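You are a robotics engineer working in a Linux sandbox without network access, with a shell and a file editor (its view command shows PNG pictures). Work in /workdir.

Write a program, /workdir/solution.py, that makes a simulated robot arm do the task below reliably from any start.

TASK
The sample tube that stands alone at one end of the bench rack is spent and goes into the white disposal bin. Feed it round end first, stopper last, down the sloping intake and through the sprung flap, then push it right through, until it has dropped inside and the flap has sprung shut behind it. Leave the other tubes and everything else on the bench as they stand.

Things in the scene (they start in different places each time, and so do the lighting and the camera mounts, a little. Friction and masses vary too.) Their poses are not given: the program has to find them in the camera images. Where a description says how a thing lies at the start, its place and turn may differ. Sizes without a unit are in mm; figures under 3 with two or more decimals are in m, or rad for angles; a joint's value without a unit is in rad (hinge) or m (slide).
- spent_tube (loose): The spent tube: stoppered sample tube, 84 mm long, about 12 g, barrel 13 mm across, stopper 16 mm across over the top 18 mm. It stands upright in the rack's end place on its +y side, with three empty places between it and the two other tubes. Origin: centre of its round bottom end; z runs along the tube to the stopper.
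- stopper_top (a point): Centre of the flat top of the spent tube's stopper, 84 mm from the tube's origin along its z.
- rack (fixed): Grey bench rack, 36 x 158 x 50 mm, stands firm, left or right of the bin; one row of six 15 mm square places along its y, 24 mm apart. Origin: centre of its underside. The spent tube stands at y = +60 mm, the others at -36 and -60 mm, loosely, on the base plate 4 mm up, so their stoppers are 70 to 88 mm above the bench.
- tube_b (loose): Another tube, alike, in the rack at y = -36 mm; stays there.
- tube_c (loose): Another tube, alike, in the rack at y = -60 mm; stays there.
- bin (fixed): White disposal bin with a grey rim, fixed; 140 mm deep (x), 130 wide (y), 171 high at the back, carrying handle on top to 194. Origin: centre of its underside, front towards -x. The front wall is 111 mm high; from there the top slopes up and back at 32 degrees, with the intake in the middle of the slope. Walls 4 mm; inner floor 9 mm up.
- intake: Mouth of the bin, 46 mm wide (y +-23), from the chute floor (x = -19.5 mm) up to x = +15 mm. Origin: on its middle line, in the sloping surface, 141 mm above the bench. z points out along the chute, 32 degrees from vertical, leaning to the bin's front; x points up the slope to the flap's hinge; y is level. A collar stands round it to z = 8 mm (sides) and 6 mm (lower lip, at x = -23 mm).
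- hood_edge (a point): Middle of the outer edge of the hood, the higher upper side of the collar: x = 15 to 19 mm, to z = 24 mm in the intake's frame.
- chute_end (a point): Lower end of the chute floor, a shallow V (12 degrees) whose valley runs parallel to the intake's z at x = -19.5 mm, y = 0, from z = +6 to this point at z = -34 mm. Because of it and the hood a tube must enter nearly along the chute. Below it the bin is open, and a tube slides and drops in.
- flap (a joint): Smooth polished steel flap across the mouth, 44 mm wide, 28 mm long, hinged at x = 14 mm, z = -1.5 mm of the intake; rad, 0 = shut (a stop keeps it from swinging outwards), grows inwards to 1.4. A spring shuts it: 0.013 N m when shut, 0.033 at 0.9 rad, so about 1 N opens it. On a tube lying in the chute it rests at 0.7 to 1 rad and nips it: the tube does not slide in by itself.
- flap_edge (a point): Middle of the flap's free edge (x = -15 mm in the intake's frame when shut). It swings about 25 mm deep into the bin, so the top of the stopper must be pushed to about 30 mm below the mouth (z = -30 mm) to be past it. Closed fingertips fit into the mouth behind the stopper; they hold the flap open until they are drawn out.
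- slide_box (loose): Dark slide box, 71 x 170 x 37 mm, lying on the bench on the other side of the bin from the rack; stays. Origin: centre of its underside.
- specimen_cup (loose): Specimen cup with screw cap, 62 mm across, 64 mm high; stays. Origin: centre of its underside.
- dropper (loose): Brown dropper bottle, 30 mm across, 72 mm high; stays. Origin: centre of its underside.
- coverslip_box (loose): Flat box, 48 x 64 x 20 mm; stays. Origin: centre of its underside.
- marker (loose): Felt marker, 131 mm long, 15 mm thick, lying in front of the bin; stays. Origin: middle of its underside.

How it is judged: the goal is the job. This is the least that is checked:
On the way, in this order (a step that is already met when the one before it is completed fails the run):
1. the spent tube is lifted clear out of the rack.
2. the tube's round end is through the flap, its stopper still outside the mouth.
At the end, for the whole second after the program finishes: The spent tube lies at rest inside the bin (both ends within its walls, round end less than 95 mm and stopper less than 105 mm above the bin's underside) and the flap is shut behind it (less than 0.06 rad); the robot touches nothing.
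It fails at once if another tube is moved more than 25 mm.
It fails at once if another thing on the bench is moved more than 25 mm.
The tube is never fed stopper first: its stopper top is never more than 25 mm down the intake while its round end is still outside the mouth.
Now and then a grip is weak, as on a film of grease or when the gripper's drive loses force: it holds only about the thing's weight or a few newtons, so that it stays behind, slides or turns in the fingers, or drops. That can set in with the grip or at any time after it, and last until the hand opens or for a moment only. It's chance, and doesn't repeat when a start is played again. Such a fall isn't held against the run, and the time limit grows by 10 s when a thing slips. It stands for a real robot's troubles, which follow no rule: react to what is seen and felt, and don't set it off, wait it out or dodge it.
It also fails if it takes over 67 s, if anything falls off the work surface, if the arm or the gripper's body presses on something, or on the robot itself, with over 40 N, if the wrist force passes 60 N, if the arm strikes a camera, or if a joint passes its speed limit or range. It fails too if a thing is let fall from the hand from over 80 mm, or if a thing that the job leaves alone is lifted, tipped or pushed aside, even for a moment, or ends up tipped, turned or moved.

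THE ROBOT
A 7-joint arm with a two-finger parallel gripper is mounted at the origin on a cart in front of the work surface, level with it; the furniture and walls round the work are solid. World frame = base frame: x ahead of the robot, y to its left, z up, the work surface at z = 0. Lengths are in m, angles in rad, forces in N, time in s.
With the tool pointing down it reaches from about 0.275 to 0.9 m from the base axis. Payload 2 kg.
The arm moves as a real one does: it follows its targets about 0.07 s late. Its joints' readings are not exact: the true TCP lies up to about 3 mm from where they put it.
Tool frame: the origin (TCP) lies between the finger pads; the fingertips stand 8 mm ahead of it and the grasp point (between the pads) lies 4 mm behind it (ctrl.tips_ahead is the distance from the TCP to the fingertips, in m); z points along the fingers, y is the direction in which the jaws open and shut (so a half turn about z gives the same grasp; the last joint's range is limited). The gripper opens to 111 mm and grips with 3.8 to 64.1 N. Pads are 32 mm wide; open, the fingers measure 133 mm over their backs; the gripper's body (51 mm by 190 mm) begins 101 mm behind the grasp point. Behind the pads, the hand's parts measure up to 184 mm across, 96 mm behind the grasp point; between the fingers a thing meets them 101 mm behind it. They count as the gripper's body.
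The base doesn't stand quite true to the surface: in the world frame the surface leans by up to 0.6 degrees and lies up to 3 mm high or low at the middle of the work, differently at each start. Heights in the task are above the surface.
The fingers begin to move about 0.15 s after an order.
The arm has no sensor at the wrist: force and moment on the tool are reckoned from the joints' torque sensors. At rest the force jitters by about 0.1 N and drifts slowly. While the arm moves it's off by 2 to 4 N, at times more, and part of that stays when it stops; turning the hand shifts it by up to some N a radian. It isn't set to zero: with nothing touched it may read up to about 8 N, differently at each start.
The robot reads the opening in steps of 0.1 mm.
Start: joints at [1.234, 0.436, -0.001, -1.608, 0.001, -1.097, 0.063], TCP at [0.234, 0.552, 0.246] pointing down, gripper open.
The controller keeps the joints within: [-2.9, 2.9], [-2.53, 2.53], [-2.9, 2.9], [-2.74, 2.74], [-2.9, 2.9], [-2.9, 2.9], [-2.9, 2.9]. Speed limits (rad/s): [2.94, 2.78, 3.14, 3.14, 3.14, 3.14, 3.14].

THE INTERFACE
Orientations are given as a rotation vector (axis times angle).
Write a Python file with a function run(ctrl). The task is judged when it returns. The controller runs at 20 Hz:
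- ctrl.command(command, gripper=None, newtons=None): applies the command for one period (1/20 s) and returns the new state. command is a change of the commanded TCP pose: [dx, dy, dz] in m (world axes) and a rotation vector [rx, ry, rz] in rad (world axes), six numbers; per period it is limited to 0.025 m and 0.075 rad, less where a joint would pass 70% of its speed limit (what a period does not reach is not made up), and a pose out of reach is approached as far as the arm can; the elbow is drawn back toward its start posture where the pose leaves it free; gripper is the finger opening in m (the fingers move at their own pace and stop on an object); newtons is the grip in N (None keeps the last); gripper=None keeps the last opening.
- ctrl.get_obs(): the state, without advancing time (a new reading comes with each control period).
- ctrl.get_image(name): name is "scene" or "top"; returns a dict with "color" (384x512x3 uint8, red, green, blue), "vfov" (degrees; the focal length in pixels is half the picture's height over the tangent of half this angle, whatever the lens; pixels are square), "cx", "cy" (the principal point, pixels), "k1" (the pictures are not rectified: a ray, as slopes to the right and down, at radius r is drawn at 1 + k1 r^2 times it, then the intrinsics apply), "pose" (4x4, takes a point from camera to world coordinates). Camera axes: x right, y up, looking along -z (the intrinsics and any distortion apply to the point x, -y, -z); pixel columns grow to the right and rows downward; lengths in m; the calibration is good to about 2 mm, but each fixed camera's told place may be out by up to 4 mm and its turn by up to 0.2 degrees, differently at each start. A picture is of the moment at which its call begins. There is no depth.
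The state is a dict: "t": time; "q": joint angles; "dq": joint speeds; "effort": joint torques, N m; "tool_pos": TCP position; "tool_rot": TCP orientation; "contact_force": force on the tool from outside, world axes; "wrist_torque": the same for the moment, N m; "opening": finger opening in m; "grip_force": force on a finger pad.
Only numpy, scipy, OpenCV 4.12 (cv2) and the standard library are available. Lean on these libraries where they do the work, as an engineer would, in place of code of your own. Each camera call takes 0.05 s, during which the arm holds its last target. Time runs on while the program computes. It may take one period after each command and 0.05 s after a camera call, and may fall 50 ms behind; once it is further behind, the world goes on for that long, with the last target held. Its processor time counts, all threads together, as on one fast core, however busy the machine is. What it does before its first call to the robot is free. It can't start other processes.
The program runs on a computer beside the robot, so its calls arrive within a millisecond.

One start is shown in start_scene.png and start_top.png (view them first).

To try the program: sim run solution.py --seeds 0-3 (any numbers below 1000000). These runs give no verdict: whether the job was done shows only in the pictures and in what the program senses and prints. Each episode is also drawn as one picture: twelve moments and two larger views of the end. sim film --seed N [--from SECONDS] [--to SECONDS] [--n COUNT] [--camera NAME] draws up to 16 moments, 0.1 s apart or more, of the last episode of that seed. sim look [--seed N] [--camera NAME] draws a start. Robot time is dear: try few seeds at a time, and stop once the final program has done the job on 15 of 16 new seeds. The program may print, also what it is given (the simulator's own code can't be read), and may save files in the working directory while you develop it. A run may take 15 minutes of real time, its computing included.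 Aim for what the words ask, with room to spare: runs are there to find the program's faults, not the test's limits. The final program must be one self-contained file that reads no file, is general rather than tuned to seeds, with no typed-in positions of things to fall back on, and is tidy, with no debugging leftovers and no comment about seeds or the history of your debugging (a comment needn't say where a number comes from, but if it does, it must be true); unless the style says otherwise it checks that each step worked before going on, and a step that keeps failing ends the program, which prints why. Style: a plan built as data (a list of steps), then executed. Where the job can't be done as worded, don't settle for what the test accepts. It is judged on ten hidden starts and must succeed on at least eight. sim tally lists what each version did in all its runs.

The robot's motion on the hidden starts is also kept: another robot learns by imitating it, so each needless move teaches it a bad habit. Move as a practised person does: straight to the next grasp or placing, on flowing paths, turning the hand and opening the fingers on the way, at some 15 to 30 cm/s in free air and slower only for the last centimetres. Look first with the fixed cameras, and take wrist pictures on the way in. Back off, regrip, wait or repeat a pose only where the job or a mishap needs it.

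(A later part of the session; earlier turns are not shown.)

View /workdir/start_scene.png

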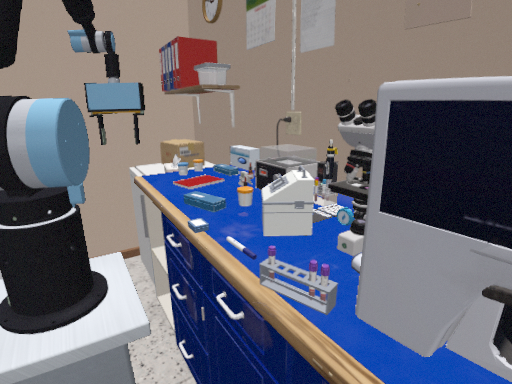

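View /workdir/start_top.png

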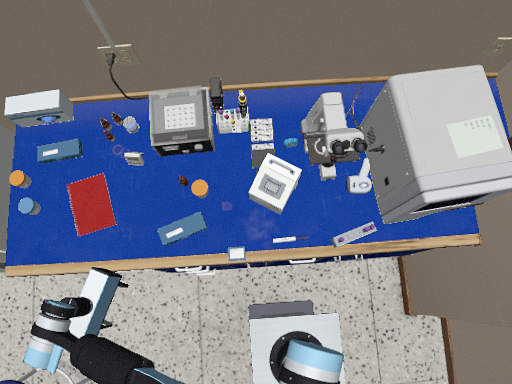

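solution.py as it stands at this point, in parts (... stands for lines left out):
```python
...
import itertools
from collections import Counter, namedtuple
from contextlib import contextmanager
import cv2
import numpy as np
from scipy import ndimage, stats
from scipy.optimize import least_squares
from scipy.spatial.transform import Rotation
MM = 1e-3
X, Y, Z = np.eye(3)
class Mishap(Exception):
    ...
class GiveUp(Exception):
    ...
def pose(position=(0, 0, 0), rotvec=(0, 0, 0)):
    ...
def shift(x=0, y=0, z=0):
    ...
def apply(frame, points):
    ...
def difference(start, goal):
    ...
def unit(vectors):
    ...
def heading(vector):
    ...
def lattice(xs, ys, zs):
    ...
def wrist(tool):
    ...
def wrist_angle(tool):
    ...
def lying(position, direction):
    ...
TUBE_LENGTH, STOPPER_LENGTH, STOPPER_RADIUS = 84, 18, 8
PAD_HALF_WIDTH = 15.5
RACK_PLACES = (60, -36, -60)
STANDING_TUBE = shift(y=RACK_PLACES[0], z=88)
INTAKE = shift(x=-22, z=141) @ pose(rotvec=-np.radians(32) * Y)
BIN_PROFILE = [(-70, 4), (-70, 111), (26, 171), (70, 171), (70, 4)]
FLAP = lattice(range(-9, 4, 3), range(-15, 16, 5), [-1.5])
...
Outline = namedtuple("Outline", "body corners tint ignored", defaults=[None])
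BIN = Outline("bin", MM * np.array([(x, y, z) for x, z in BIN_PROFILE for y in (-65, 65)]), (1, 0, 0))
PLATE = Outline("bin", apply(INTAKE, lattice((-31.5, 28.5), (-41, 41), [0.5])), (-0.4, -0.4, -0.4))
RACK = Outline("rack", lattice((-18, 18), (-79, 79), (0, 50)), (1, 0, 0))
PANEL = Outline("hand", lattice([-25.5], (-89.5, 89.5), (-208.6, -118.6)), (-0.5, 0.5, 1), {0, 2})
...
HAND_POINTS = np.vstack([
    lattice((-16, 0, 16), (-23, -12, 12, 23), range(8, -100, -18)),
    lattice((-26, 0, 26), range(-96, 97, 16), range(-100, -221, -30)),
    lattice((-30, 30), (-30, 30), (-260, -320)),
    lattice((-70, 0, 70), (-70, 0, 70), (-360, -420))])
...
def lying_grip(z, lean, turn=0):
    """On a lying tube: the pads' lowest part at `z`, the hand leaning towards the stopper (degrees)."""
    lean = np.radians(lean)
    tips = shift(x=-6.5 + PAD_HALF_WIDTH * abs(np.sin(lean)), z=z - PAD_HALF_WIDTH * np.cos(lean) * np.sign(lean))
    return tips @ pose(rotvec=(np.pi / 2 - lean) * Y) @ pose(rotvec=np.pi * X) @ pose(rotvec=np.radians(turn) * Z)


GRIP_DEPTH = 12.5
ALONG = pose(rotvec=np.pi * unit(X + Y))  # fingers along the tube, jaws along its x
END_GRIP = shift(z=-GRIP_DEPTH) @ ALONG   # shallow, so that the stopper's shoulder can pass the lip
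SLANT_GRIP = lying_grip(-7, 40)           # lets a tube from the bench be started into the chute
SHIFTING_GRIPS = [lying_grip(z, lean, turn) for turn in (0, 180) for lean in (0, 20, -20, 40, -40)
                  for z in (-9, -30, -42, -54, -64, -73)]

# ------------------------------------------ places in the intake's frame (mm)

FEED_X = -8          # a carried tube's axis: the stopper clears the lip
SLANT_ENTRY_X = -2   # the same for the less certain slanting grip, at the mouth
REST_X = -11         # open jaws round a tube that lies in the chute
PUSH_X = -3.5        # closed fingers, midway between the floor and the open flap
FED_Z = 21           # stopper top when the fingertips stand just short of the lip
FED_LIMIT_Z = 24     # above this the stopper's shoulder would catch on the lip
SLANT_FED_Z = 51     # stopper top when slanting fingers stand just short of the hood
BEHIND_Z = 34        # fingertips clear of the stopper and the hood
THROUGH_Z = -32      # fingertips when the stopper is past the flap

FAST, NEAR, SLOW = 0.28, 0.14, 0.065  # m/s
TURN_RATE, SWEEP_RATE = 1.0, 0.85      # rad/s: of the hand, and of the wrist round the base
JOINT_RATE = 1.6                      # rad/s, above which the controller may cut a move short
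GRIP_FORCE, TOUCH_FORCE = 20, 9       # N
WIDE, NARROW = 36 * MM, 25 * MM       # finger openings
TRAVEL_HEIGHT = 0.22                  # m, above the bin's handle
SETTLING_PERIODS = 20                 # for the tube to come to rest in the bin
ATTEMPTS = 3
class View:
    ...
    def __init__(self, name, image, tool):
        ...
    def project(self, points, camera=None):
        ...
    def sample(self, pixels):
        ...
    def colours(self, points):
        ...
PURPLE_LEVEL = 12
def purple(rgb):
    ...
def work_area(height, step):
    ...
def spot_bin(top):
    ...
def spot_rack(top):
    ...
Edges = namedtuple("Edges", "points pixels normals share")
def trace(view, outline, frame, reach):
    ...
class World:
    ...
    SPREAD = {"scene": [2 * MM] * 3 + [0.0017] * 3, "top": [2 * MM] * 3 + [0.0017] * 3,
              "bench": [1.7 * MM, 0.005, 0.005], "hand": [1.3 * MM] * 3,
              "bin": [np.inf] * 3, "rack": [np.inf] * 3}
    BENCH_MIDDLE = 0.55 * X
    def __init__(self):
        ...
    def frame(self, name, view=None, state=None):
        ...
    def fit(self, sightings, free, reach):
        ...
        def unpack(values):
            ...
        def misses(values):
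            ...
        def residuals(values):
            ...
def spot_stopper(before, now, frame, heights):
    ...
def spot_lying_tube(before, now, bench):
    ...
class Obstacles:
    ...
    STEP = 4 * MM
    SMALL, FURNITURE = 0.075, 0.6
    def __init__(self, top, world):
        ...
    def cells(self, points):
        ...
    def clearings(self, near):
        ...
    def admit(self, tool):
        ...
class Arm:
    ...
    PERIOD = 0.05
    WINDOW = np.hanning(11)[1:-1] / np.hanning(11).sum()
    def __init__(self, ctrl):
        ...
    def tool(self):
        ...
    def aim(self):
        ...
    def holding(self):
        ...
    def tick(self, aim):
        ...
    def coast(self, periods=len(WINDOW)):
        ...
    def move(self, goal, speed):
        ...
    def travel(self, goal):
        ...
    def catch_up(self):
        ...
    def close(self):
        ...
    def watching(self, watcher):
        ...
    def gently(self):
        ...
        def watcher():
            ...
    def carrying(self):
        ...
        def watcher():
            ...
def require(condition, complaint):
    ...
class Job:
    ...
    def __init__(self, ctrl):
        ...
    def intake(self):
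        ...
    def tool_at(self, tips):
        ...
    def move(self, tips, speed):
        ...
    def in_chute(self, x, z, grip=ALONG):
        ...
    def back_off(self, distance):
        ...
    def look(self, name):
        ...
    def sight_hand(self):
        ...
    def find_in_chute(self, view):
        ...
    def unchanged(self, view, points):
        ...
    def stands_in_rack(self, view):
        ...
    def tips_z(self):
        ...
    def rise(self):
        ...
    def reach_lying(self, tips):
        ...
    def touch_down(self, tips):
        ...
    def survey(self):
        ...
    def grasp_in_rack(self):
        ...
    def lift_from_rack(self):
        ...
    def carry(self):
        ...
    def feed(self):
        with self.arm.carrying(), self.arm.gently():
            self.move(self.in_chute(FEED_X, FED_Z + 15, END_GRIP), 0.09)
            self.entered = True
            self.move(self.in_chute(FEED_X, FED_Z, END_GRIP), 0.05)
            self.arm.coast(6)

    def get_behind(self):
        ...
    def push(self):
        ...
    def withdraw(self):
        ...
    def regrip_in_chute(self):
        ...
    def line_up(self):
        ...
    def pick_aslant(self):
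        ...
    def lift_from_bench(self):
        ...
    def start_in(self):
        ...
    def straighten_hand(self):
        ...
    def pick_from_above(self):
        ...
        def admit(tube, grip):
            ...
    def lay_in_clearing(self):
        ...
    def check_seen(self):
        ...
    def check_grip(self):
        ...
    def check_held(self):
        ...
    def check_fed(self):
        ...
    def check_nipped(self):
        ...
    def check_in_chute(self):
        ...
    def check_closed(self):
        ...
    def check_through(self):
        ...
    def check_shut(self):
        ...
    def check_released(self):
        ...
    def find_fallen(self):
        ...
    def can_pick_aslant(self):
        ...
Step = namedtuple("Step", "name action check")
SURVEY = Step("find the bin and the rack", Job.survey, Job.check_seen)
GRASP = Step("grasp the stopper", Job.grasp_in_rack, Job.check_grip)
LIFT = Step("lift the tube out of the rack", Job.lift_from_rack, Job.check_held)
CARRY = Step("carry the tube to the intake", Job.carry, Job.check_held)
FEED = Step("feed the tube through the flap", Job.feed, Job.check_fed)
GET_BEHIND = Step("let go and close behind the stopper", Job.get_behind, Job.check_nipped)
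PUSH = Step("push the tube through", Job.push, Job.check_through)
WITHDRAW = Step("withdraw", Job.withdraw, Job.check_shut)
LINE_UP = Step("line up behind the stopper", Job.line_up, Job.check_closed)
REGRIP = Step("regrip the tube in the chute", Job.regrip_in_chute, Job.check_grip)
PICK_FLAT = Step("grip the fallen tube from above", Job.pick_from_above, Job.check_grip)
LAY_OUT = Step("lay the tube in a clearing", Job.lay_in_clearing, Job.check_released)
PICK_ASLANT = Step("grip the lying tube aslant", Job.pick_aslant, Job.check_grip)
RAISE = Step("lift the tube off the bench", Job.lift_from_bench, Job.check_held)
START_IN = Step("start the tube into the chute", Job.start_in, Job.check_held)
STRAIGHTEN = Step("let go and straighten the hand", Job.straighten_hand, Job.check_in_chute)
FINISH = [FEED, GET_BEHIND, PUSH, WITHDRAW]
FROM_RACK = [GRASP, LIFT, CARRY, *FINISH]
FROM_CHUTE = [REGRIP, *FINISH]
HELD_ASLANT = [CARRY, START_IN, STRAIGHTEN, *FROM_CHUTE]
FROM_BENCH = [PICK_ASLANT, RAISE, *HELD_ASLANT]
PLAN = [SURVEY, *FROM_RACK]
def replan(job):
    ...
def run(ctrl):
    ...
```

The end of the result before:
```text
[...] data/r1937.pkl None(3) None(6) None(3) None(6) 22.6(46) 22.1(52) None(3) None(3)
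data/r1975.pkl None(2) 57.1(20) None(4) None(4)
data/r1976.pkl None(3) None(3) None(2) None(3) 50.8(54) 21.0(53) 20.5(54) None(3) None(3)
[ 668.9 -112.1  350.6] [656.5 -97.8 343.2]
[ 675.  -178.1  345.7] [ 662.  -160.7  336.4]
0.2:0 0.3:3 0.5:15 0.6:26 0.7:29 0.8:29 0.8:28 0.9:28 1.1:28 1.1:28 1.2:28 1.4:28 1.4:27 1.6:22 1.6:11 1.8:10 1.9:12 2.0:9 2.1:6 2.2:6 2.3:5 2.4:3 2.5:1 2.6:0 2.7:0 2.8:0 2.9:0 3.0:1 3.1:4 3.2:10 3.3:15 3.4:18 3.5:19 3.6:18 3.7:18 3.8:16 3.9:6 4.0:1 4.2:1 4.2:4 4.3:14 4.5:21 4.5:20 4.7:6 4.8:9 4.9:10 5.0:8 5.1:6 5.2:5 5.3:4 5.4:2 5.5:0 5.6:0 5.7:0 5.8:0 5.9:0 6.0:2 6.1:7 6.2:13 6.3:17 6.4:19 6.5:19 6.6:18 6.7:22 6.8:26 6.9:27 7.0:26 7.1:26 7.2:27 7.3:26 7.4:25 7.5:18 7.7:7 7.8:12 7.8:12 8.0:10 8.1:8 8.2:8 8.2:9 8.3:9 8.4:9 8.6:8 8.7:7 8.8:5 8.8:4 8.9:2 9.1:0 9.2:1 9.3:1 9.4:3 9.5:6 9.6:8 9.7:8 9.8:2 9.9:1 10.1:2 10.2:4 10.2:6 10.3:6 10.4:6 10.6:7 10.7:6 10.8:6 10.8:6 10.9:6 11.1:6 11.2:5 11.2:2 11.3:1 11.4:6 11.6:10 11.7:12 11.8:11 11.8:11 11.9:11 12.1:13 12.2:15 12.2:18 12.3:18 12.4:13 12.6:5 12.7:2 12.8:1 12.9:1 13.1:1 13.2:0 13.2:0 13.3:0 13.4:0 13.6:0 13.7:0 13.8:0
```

```bash
cd /workdir; python3 - <<'E'
exec(open('ed.py').read())
rep("GRIP_DEPTH = 12.5","GRIP_DEPTH = 12")
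rep("FED_Z = 21           #","FED_Z = 20.5         #")
rep("FED_LIMIT_Z = 24     #","FED_LIMIT_Z = 24.5   #")
rep('''FED_Z, END_GRIP), 0.05)
            self.arm.coast(6)''','''FED_Z, END_GRIP), 0.05)
            self.arm.coast(7)''')
save()
E
awk 'length>115' solution.py; sed -n '1,150p' solution.py; echo ...; sed -n '/^class Obstacles/,/^# -* motion/p' solution.py
```

```bash
cd /workdir; sed -n '/^# -* motion/,$p' solution.py
```

```text
"""Feed the spent sample tube through the sprung flap of the disposal bin.

Bin, rack and hand are found by fitting their outlines in both fixed cameras,
together with the cameras' own mounting errors. The tube is taken by the top of
its stopper, fed down the chute, left nipped by the flap and pushed through
with closed fingertips. The plan is a list of checked steps; when one fails,
the program looks where the tube is and plans again from there.

A tube frame has its origin in the stopper's top and z out of the stopper.
"""
import itertools
from collections import Counter, namedtuple
from contextlib import contextmanager

import cv2
import numpy as np
from scipy import ndimage, stats
from scipy.optimize import least_squares
from scipy.spatial.transform import Rotation

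MM = 1e-3
X, Y, Z = np.eye(3)


class Mishap(Exception):
    """A step did not work, but the job may still be done."""


class GiveUp(Exception):
    """The job cannot be finished."""


# ------------------------------------------------------------------ geometry

def pose(position=(0, 0, 0), rotvec=(0, 0, 0)):
    matrix = np.eye(4)
    matrix[:3, :3] = cv2.Rodrigues(np.asarray(rotvec, float))[0]
    matrix[:3, 3] = position
    return matrix


def shift(x=0, y=0, z=0):
    """A translation given in millimetres."""
    return pose(MM * np.array([x, y, z]))


def apply(frame, points):
    return np.asarray(points) @ frame[:3, :3].T + frame[:3, 3]


def difference(start, goal):
    """The translation and the rotation vector from one pose to another, in world axes."""
    turn = Rotation.from_matrix(goal[:3, :3] @ start[:3, :3].T).as_rotvec()
    return goal[:3, 3] - start[:3, 3], turn


def unit(vectors):
    return vectors / np.linalg.norm(vectors, axis=-1, keepdims=True)


def heading(vector):
    return np.arctan2(vector[1], vector[0])


def lattice(xs, ys, zs):
    """All combinations of coordinates given in millimetres, as points."""
    return MM * np.array(list(itertools.product(xs, ys, zs)), float)


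def wrist(tool):
    return apply(tool, -0.39 * Z)


def wrist_angle(tool):
    """Roughly the last joint's angle for a tool pose that points downwards."""
    return (heading(wrist(tool)) - heading(tool[:3, 1]) + np.pi / 2) % (2 * np.pi) - np.pi


def lying(position, direction):
    """The frame of a level tube whose stopper points in `direction`; its x is up."""
    return pose(position, (direction + np.pi) * Z) @ pose(rotvec=-np.pi / 2 * Y)


# ------------------------------------------------- shapes (lengths in mm)

TUBE_LENGTH, STOPPER_LENGTH, STOPPER_RADIUS = 84, 18, 8
PAD_HALF_WIDTH = 15.5
RACK_PLACES = (60, -36, -60)
STANDING_TUBE = shift(y=RACK_PLACES[0], z=88)
INTAKE = shift(x=-22, z=141) @ pose(rotvec=-np.radians(32) * Y)
BIN_PROFILE = [(-70, 4), (-70, 111), (26, 171), (70, 171), (70, 4)]
FLAP = lattice(range(-9, 4, 3), range(-15, 16, 5), [-1.5])

# The corners of a convex shape fixed to a body, the mix of red, green and blue in which it is
# brighter than its surroundings, and the two corners of a side that has no dependable edge.
Outline = namedtuple("Outline", "body corners tint ignored", defaults=[None])
BIN = Outline("bin", MM * np.array([(x, y, z) for x, z in BIN_PROFILE for y in (-65, 65)]), (1, 0, 0))
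PLATE = Outline("bin", apply(INTAKE, lattice((-31.5, 28.5), (-41, 41), [0.5])), (-0.4, -0.4, -0.4))
RACK = Outline("rack", lattice((-18, 18), (-79, 79), (0, 50)), (1, 0, 0))
PANEL = Outline("hand", lattice([-25.5], (-89.5, 89.5), (-208.6, -118.6)), (-0.5, 0.5, 1), {0, 2})

# Points on the fingers (half open), the gripper's body and the wrist, in the tool frame.
HAND_POINTS = np.vstack([
    lattice((-16, 0, 16), (-23, -12, 12, 23), range(8, -100, -18)),
    lattice((-26, 0, 26), range(-96, 97, 16), range(-100, -221, -30)),
    lattice((-30, 30), (-30, 30), (-260, -320)),
    lattice((-70, 0, 70), (-70, 0, 70), (-360, -420))])

# ------------------------------------- grips: fingertip poses in a tube frame

def lying_grip(z, lean, turn=0):
    """On a lying tube: the pads' lowest part at `z`, the hand leaning towards the stopper (degrees)."""
    lean = np.radians(lean)
    tips = shift(x=-6.5 + PAD_HALF_WIDTH * abs(np.sin(lean)), z=z - PAD_HALF_WIDTH * np.cos(lean) * np.sign(lean))
    return tips @ pose(rotvec=(np.pi / 2 - lean) * Y) @ pose(rotvec=np.pi * X) @ pose(rotvec=np.radians(turn) * Z)


GRIP_DEPTH = 12
ALONG = pose(rotvec=np.pi * unit(X + Y))  # fingers along the tube, jaws along its x
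END_GRIP = shift(z=-GRIP_DEPTH) @ ALONG   # shallow, so that the stopper's shoulder can pass the lip
SLANT_GRIP = lying_grip(-7, 40)           # lets a tube from the bench be started into the chute
SHIFTING_GRIPS = [lying_grip(z, lean, turn) for turn in (0, 180) for lean in (0, 20, -20, 40, -40)
                  for z in (-9, -30, -42, -54, -64, -73)]

# ------------------------------------------ places in the intake's frame (mm)

FEED_X = -8          # a carried tube's axis: the stopper clears the lip
SLANT_ENTRY_X = -2   # the same for the less certain slanting grip, at the mouth
REST_X = -11         # open jaws round a tube that lies in the chute
PUSH_X = -3.5        # closed fingers, midway between the floor and the open flap
FED_Z = 20.5         # stopper top when the fingertips stand just short of the lip
FED_LIMIT_Z = 24.5   # above this the stopper's shoulder would catch on the lip
SLANT_FED_Z = 51     # stopper top when slanting fingers stand just short of the hood
BEHIND_Z = 34        # fingertips clear of the stopper and the hood
THROUGH_Z = -32      # fingertips when the stopper is past the flap

FAST, NEAR, SLOW = 0.28, 0.14, 0.065  # m/s
TURN_RATE, SWEEP_RATE = 1.0, 0.85      # rad/s: of the hand, and of the wrist round the base
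JOINT_RATE = 1.6                      # rad/s, above which the controller may cut a move short
GRIP_FORCE, TOUCH_FORCE = 20, 9       # N
WIDE, NARROW = 36 * MM, 25 * MM       # finger openings
TRAVEL_HEIGHT = 0.22                  # m, above the bin's handle
SETTLING_PERIODS = 20                 # for the tube to come to rest in the bin
ATTEMPTS = 3


# -------------------------------------------------------------------- vision

class View:
    """One picture, with its camera's model and the tool's pose at that moment."""
...
class Obstacles:
    """Upper bounds on the height of all that differs from the blue bench top, seen from above."""

    STEP = 4 * MM
    SMALL, FURNITURE = 0.075, 0.6

    def __init__(self, top, world):
        self.bench = world.frame("bench")
        self.grid = work_area(0, self.STEP)
        rgb = top.colours(self.grid)
        blue = rgb[..., 2] - rgb[..., :2].max(-1)
        self.bare = blue > 0.55 * np.percentile(blue, 80)
        columns = np.flatnonzero(self.bare.any(0))
        slope, front_edge, *_ = stats.theilslopes(self.bare.argmax(0)[columns], columns)
        row, column = np.indices(self.bare.shape)

        known = np.zeros(top.rgb.shape[:2], np.uint8)
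        for outline in (BIN, RACK):
            corners = top.project(apply(world.frame(outline.body), outline.corners))
            cv2.fillConvexPoly(known, cv2.convexHull(np.rint(corners).astype(np.int32)), 1)
        known = cv2.remap(cv2.dilate(known, None), top.project(self.grid).astype(np.float32), None,
                          cv2.INTER_NEAREST)
        things = ~self.bare & (known == 0) & (row > front_edge + slope * column + 2)
        large = ndimage.binary_opening(things, np.ones((20, 20)))
        large = ndimage.binary_dilation(large, iterations=15, mask=things)
        heights = np.select([large, things], [self.FURNITURE, self.SMALL], -1)

        x, y, _ = np.moveaxis(apply(np.linalg.inv(world.frame("bin")), self.grid) / MM, -1, 0)
        lid = np.interp(x, (-70, 26), (111, 171)) + np.where((x > -50) & (abs(y) < 45), 30, 5)
        heights = np.where((abs(x) < 72) & (abs(y) < 67), lid * MM, heights)
        x, y, _ = np.moveaxis(apply(np.linalg.inv(world.frame("rack")), self.grid) / MM, -1, 0)
        heights = np.where((abs(x) < 18) & (abs(y) < 79), np.where(y < -20, 95, 55) * MM, heights)
        self.heights = ndimage.grey_dilation(heights, size=3)

    def cells(self, points):
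        cells = np.rint((points - self.grid[0, 0])[:, :2] / self.STEP).astype(int)
        return tuple(cells.clip(0, np.subtract(self.heights.shape, 1)).T)

    def clearings(self, near):
        """Frames of a lying tube with bare bench all round it, the nearest first."""
        margin = lattice([0], range(-24, 25, 8), range(-TUBE_LENGTH - 20, 21, 8))
        spots = apply(self.bench, work_area(STOPPER_RADIUS * MM, 20 * MM)).reshape(-1, 3)
        spots = spots[self.bare[self.cells(spots)]]
        for spot in spots[np.argsort(np.linalg.norm(spots - near, axis=1))]:
            for direction in np.radians(range(0, 360, 20)):
                tube = lying(spot, direction)
                if self.bare[self.cells(apply(tube, margin))].all():
                    yield tube

    def admit(self, tool):
        """Whether the hand has room in this pose and the arm can put it there."""
        points = apply(tool, HAND_POINTS)
        return (abs(wrist_angle(tool)) < 2.7 and 0.33 < np.hypot(*wrist(tool)[:2]) < 0.82
                and (points[:, 2] > self.heights[self.cells(points)]).all())


# -------------------------------------------------------------------- motion
```

```text
# -------------------------------------------------------------------- motion

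class Arm:
    """Straight moves sent through a smoothing window, so that each flows into the next."""

    PERIOD = 0.05
    WINDOW = np.hanning(11)[1:-1] / np.hanning(11).sum()

    def __init__(self, ctrl):
        self.ctrl = ctrl
        self.obs = ctrl.get_obs()
        self.sent = self.tool
        self.aims = [self.sent] * len(self.WINDOW)
        self.jaws = None
        self.watchers = []
        self.hurried = False

    @property
    def tool(self):
        return pose(self.obs["tool_pos"], self.obs["tool_rot"])

    @property
    def aim(self):
        return self.aims[-1]

    @property
    def holding(self):
        return self.jaws == 0 and 10 * MM < self.obs["opening"] < 19 * MM

    def tick(self, aim):
        self.aims = self.aims[1:] + [aim]
        mean = np.tensordot(self.WINDOW, self.aims, 1)
        target = pose(mean[:3, 3], Rotation.from_matrix(mean[:3, :3]).as_rotvec())
        self.obs = self.ctrl.command(np.concatenate(difference(self.sent, target)),
                                     gripper=self.jaws, newtons=GRIP_FORCE)
        self.sent = target
        self.hurried |= abs(self.obs["dq"]).max() > JOINT_RATE
        for watcher in self.watchers:
            watcher()

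    def coast(self, periods=len(WINDOW)):
        """Let the motion run out, by default until the arm stands."""
        for _ in range(periods):
            self.tick(self.aim)

    def move(self, goal, speed):
        start = self.aim
        way, turn = difference(start, goal)
        sweep = heading(wrist(goal)) - heading(wrist(start))
        turning = max(np.linalg.norm(turn) / TURN_RATE, abs(sweep) / SWEEP_RATE)
        duration = max(np.linalg.norm(way), turning * FAST) / speed  # slow moves also turn slowly
        for share in np.linspace(0, 1, int(np.ceil(duration / self.PERIOD)) + 1)[1:]:
            aim = pose(rotvec=share * turn) @ start
            aim[:3, 3] = start[:3, 3] + share * way
            self.tick(aim)

    def travel(self, goal):
        """A fast move that turns the hand the way round that the last joint allows."""
        start = self.aim
        yaw = heading(wrist(goal)) - heading(wrist(start)) - wrist_angle(goal) + wrist_angle(start)
        if abs(yaw) > 2.5:
            halfway = (start[:3, 3] + goal[:3, 3]) / 2
            self.move(pose(halfway, (heading(start[:3, 1]) + yaw / 2) * Z) @ ALONG, FAST)
        self.move(goal, FAST)
        if self.hurried:
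            self.catch_up()

    def catch_up(self):
        """Stop, and make up what the controller left out of a long move."""
        self.hurried = False
        for tolerance in (1.5 * MM, 2 * MM, 4 * MM):
            self.coast()
            way, turn = difference(self.tool, self.aim)
            if np.linalg.norm(way) < tolerance and np.linalg.norm(turn) < 0.02:
                return
            goal, self.sent = self.aim, self.tool
            self.aims = [self.sent] * len(self.WINDOW)
            self.move(goal, NEAR)
        raise GiveUp("the arm cannot reach the pose it needs")

    def close(self):
        """Finish the move and close the fingers, which start late, just as it ends."""
        self.coast(len(self.WINDOW) - 3)
        self.jaws = 0
        self.coast(5)
        for _ in range(8):
            if self.obs["grip_force"] > GRIP_FORCE / 2:
                break
            self.coast(1)

    @contextmanager
    def watching(self, watcher):
        self.watchers.append(watcher)
        try:
            yield
        finally:
            self.watchers.remove(watcher)

    def gently(self):
        """In this context the arm stops short if it runs into something."""
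        unloaded = self.obs["contact_force"]

        def watcher():
            load = self.obs["contact_force"] - unloaded
            if np.linalg.norm(load) > TOUCH_FORCE:
                self.aims = [pose(2 * MM * unit(load)) @ self.tool] * len(self.WINDOW)
                raise Mishap(f"the hand met {np.linalg.norm(load):.0f} N of resistance")
        return self.watching(watcher)

    def carrying(self):
        """In this context the move ends if the tube leaves the fingers."""
        def watcher():
            if not self.holding:
                raise Mishap("the tube slipped out of the fingers")
        return self.watching(watcher)


# ----------------------------------------------------------------- the steps

def require(condition, complaint):
    if not condition:
        raise Mishap(complaint)


class Job:
    """The steps' actions and checks, and what they know about the tube."""

    def __init__(self, ctrl):
        self.arm = Arm(ctrl)
        self.world = World()
        self.tips_to_tool = pose(-ctrl.tips_ahead * Z)
        self.lookout = self.arm.tool  # the start pose, which hides nothing from the cameras
        self.first = {}               # each camera's view of the untouched bench
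        self.grip = END_GRIP
        self.entered = False          # whether the tube is too deep in the chute to fall out
        self.stopper_z = None         # of a tube in the chute
        self.fallen = None            # frame of a tube on the bench
        self.clearing = None          # frame in which to lay it down
        self.obstacles = None

    # Helpers

    @property
    def intake(self):
        return self.world.frame("bin") @ INTAKE

    def tool_at(self, tips):
        """The pose to command so that the real fingertips come to `tips`."""
        return pose(-self.world.state["hand"]) @ tips @ self.tips_to_tool

    def move(self, tips, speed):
        self.arm.move(self.tool_at(tips), speed)

    def in_chute(self, x, z, grip=ALONG):
        return self.intake @ shift(x=x, z=z) @ grip

    def back_off(self, distance):
        self.arm.move(self.arm.aim @ shift(z=-distance), NEAR)

    def look(self, name):
        self.arm.obs = self.arm.ctrl.get_obs()
        view = View(name, self.arm.ctrl.get_image(name), self.arm.tool)
        view.camera = self.world.frame(name, view)
        return view

    def sight_hand(self):
        """Take a scene picture and, if it shows the hand's blue panel, correct the hand's offset."""
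        view = self.look("scene")
        if unit(view.tool[:3, 3] - view.camera[:3, 3]) @ view.tool[:3, 0] > 0.6:
            self.world.fit([(view, PANEL)], ["hand"], reach=3)
        return view

    def find_in_chute(self, view):
        axis = self.intake @ shift(x=REST_X)
        self.stopper_z = spot_stopper(self.first[view.name], view, axis, np.arange(2, TUBE_LENGTH + 10))
        return self.stopper_z

    def unchanged(self, view, points):
        change = view.colours(points) - self.first[view.name].colours(points)
        return np.median(np.linalg.norm(change, axis=-1)) < 40

    def stands_in_rack(self, view):
        stopper = apply(self.world.frame("rack") @ STANDING_TUBE, lattice((-2, 2), (-2, 2), (-9, -6, -3)))
        return purple(view.colours(stopper)).mean() > PURPLE_LEVEL and self.unchanged(view, stopper)

    def tips_z(self):
        """How far the fingertips stand out of the mouth, in mm."""
        tips = pose(self.world.state["hand"]) @ self.arm.tool @ np.linalg.inv(self.tips_to_tool)
        return (np.linalg.inv(self.intake) @ tips)[2, 3] / MM

    def rise(self):
        """Go straight up until the fingertips are above everything that stands near."""
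        self.arm.move(pose(max(TRAVEL_HEIGHT - self.arm.aim[2, 3], 0) * Z) @ self.arm.aim, FAST)

    def reach_lying(self, tips):
        """Come down from above to a pose on the bench."""
        self.rise()
        self.arm.travel(self.tool_at(pose(TRAVEL_HEIGHT * Z) @ tips))
        self.move(shift(z=25) @ tips, FAST)
        self.touch_down(tips)

    def touch_down(self, tips):
        self.arm.catch_up()
        with self.arm.gently():
            self.move(tips, SLOW / 2)
            self.arm.coast(4)

    # Actions

    def survey(self):
        top, scene = self.look("top"), self.look("scene")
        self.world.state.update(bin=spot_bin(top), rack=spot_rack(top))
        from_above = [(top, BIN), (top, PLATE), (top, RACK)]
        everything = from_above + [(scene, BIN), (scene, RACK), (scene, PANEL)]
        rounds = [(from_above, ["bin", "rack"], 4), (everything, list(World.SPREAD), 6),
                  (everything, list(World.SPREAD), 2)]
        require(all(self.world.fit(*each) for each in rounds), "the outlines do not fit the pictures")
        self.first = {"top": top, "scene": scene}

    def grasp_in_rack(self):
        tube = self.world.frame("rack") @ STANDING_TUBE
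        # Jaws across the scene camera's line of sight, the direction that it measures best.
        sight = tube[:3, 3] - self.first["scene"].camera[:3, 3]
        tube = tube @ pose(rotvec=(heading(sight) - np.pi / 2 - heading(tube[:3, 0])) * Z)
        self.grip, self.arm.jaws = END_GRIP, WIDE
        above = self.tool_at(tube @ shift(z=55) @ ALONG)
        if np.linalg.norm((above - self.arm.aim)[:2, 3]) > 10 * MM:
            self.arm.travel(above)
        else:
            self.arm.coast(4)
        self.move(tube @ shift(z=15) @ ALONG, NEAR)
        self.sight_hand()
        with self.arm.gently():
            self.move(tube @ END_GRIP, SLOW)
            self.arm.coast(3)
        self.arm.close()

    def lift_from_rack(self):
        start = self.arm.aim
        with self.arm.carrying():
            self.arm.move(shift(z=25) @ start, NEAR)
            self.arm.move(shift(z=92) @ start, 0.22)

    def carry(self):
        x = SLANT_ENTRY_X if self.grip is SLANT_GRIP else FEED_X
        with self.arm.carrying():
            self.arm.travel(self.tool_at(self.in_chute(x, TUBE_LENGTH + 52, self.grip)))
            self.move(self.in_chute(x, TUBE_LENGTH + 20, self.grip), NEAR)
            self.sight_hand()

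    def feed(self):
        with self.arm.carrying(), self.arm.gently():
            self.move(self.in_chute(FEED_X, FED_Z + 15, END_GRIP), 0.09)
            self.entered = True
            self.move(self.in_chute(FEED_X, FED_Z, END_GRIP), 0.05)
            self.arm.coast(7)

    def get_behind(self):
        self.arm.jaws = NARROW
        self.arm.coast(2)
        self.move(self.in_chute(REST_X, FED_Z - GRIP_DEPTH + 3), SLOW)
        self.move(self.in_chute(REST_X, BEHIND_Z), 0.1)
        self.arm.coast(3)
        self.arm.jaws = 0
        self.arm.coast(3)

    def push(self):
        with self.arm.gently():
            self.move(self.in_chute(PUSH_X, FED_Z + 2), SLOW)
            self.check_closed()
            self.move(self.in_chute(PUSH_X, THROUGH_Z), SLOW)
            self.arm.coast(5)

    def withdraw(self):
        self.move(self.in_chute(PUSH_X, 10), 0.11)
        self.move(self.in_chute(PUSH_X, 40), NEAR)
        self.move(self.in_chute(-60, 85), 0.2)
        self.arm.coast()

    def regrip_in_chute(self):
        around_tube = self.arm.holding
        self.entered, self.arm.jaws = False, NARROW
        if not around_tube:
            self.move(self.in_chute(REST_X, self.stopper_z + 14), NEAR)
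        self.arm.coast(4)
        with self.arm.gently():
            self.move(self.in_chute(REST_X, self.stopper_z, END_GRIP), SLOW)
            self.arm.coast(3)
        self.arm.close()
        self.move(self.in_chute(FEED_X, self.stopper_z, END_GRIP), SLOW)

    def line_up(self):
        self.move(self.in_chute(PUSH_X, BEHIND_Z), 0.1)
        self.arm.close()

    def pick_aslant(self):
        tips = self.fallen @ SLANT_GRIP
        astride = self.arm.aim[2, 3] < 30 * MM and self.arm.aim[:3, 1] @ tips[:3, 1] > 0
        self.grip, self.arm.jaws = SLANT_GRIP, NARROW
        if astride:
            self.move(shift(z=4) @ tips, NEAR)
            self.touch_down(tips)
        else:
            self.reach_lying(tips)
        self.arm.close()

    def lift_from_bench(self):
        with self.arm.carrying():
            self.arm.move(shift(z=20) @ self.arm.aim, NEAR)
            self.arm.move(shift(z=250) @ self.arm.aim, FAST)

    def start_in(self):
        with self.arm.carrying(), self.arm.gently():
            self.move(self.in_chute(SLANT_ENTRY_X, TUBE_LENGTH - 4, SLANT_GRIP), SLOW)
            self.move(self.in_chute(FEED_X, SLANT_FED_Z, SLANT_GRIP), 0.05)
            self.arm.coast(5)

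    def straighten_hand(self):
        self.arm.jaws = NARROW
        self.arm.coast(6)
        self.back_off(30)
        self.grip = END_GRIP
        self.move(self.in_chute(REST_X, max(self.stopper_z or 0, SLANT_FED_Z) + 25), FAST)
        self.arm.catch_up()

    def pick_from_above(self):
        """Grip a fallen tube so that it can be laid where there is room to take it aslant."""
        def admit(tube, grip):
            return self.obstacles.admit(self.tool_at(tube @ grip))

        grips = [grip for grip in SHIFTING_GRIPS if admit(self.fallen, grip)][:8]
        clearings = self.obstacles.clearings(self.fallen[:3, 3]) if grips else []
        options = ((tube, grip) for tube in clearings if admit(tube, SLANT_GRIP) and admit(tube, SHIFTING_GRIPS[0])
                   for grip in grips if admit(tube, grip))
        self.clearing, grip = next(options, (None, None))
        if grip is None:
            raise GiveUp("the tube lies where the hand would disturb other things")
        self.grip, self.arm.jaws = grip, NARROW
        self.reach_lying(self.fallen @ grip)
        self.arm.close()

    def lay_in_clearing(self):
        with self.arm.carrying():
            self.reach_lying(shift(z=1) @ self.clearing @ self.grip)
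        self.fallen = self.clearing
        self.arm.coast(2)
        self.arm.jaws = NARROW
        self.arm.coast(6)

    # Checks

    def check_seen(self):
        require(self.stands_in_rack(self.first["top"]), "no tube stands in the rack's end place")

    def check_grip(self):
        require(self.arm.holding, "the fingers missed the tube")
        require(self.arm.obs["grip_force"] > GRIP_FORCE / 2, "the grip is slack")

    def check_held(self):
        require(self.arm.holding, "the tube slipped out of the fingers")

    def check_fed(self):
        require(self.find_in_chute(self.sight_hand()) is not None, "the stopper does not show at the mouth")
        require(self.stopper_z < FED_LIMIT_Z, "the tube slid back in the fingers")

    def check_nipped(self):
        height = self.find_in_chute(self.look("scene"))
        require(height is None or height < FED_LIMIT_Z, "the tube came back out with the fingers")

    def check_in_chute(self):
        require(self.find_in_chute(self.sight_hand()) is not None, "the tube did not stay in the chute")

    def check_closed(self):
        require(self.arm.obs["opening"] < 4 * MM, "the fingers did not close")

    def check_through(self):
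        require(self.tips_z() < THROUGH_Z + 8, "the fingertips did not get past the flap")

    def check_shut(self):
        require(self.find_in_chute(self.look("scene")) is None, "the stopper still shows in the mouth")
        require(self.unchanged(self.look("top"), apply(self.intake, FLAP)), "the flap is not shut")

    def check_released(self):
        require(self.arm.obs["opening"] > NARROW - 3 * MM, "the fingers did not open")

    # Searching for a fallen tube

    def find_fallen(self):
        """Take the arm out of the top camera's view and look for the tube at rest on the bench."""
        self.arm.jaws = NARROW
        self.arm.coast(4)
        self.back_off(30)
        self.rise()
        self.arm.travel(self.lookout)
        self.arm.catch_up()
        self.obstacles = self.obstacles or Obstacles(self.first["top"], self.world)
        self.fallen = None
        for _ in range(12):
            last = self.fallen
            self.fallen = spot_lying_tube(self.first["top"], self.look("top"), self.world.frame("bench"))
            if self.fallen is None:
                return False
            if last is not None and np.linalg.norm((self.fallen - last)[:3, 3]) < 1.5 * MM:
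                return True
            self.arm.coast(5)
        return False

    def can_pick_aslant(self):
        return self.obstacles.admit(self.tool_at(self.fallen @ SLANT_GRIP))


# ------------------------------------------------------------------ the plan

Step = namedtuple("Step", "name action check")

SURVEY = Step("find the bin and the rack", Job.survey, Job.check_seen)
GRASP = Step("grasp the stopper", Job.grasp_in_rack, Job.check_grip)
LIFT = Step("lift the tube out of the rack", Job.lift_from_rack, Job.check_held)
CARRY = Step("carry the tube to the intake", Job.carry, Job.check_held)
FEED = Step("feed the tube through the flap", Job.feed, Job.check_fed)
GET_BEHIND = Step("let go and close behind the stopper", Job.get_behind, Job.check_nipped)
PUSH = Step("push the tube through", Job.push, Job.check_through)
WITHDRAW = Step("withdraw", Job.withdraw, Job.check_shut)

LINE_UP = Step("line up behind the stopper", Job.line_up, Job.check_closed)
REGRIP = Step("regrip the tube in the chute", Job.regrip_in_chute, Job.check_grip)
PICK_FLAT = Step("grip the fallen tube from above", Job.pick_from_above, Job.check_grip)
LAY_OUT = Step("lay the tube in a clearing", Job.lay_in_clearing, Job.check_released)
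PICK_ASLANT = Step("grip the lying tube aslant", Job.pick_aslant, Job.check_grip)
RAISE = Step("lift the tube off the bench", Job.lift_from_bench, Job.check_held)
START_IN = Step("start the tube into the chute", Job.start_in, Job.check_held)
STRAIGHTEN = Step("let go and straighten the hand", Job.straighten_hand, Job.check_in_chute)

FINISH = [FEED, GET_BEHIND, PUSH, WITHDRAW]
FROM_RACK = [GRASP, LIFT, CARRY, *FINISH]
FROM_CHUTE = [REGRIP, *FINISH]
HELD_ASLANT = [CARRY, START_IN, STRAIGHTEN, *FROM_CHUTE]
FROM_BENCH = [PICK_ASLANT, RAISE, *HELD_ASLANT]
PLAN = [SURVEY, *FROM_RACK]


def replan(job):
    """Look where the tube is after a mishap and return the steps that remain from there."""
    job.arm.coast()
    if not job.first:
        return PLAN
    scene = job.look("scene")
    height = job.find_in_chute(scene)
    carried = job.arm.holding and job.arm.aim[2, 3] > TRAVEL_HEIGHT / 2
    if job.stands_in_rack(scene):
        return FROM_RACK
    if height is None and job.entered and not carried:
        return [LINE_UP, PUSH, WITHDRAW]
    if carried and job.grip is SLANT_GRIP and (height is None or height > SLANT_FED_Z + 8):
        return HELD_ASLANT
    if height is not None and height < TUBE_LENGTH + 3:
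        if job.grip is not END_GRIP:
            return [STRAIGHTEN, *FROM_CHUTE]
        if height >= FED_LIMIT_Z - 1:
            return FROM_CHUTE
        job.entered = True
        return [GET_BEHIND if carried else LINE_UP, PUSH, WITHDRAW]
    if carried and job.grip is END_GRIP:
        return [CARRY, *FINISH]
    if job.find_fallen():
        return FROM_BENCH if job.can_pick_aslant() else [PICK_FLAT, LAY_OUT, *FROM_BENCH]
    if job.stands_in_rack(job.look("top")):
        return FROM_RACK
    raise GiveUp("the tube is nowhere to be seen at rest within reach")


def run(ctrl):
    job = Job(ctrl)
    steps, failures = list(PLAN), Counter()
    try:
        while steps:
            step = steps.pop(0)
            try:
                step.action(job)
                step.check(job)
            except Mishap as mishap:
                print(f"{job.arm.obs['t']:.1f} s: '{step.name}' failed: {mishap}")
                failures[step.name] += 1
                if failures[step.name] == ATTEMPTS:
                    raise GiveUp(f"'{step.name}' keeps failing") from mishap
                steps = list(replan(job))
    except GiveUp as reason:
        job.arm.coast()
        print(f"Stopped: {reason}")
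        return
    job.arm.coast(SETTLING_PERIODS)
    print(f"{job.arm.obs['t']:.1f} s: the tube is in the bin and the flap is shut")
```

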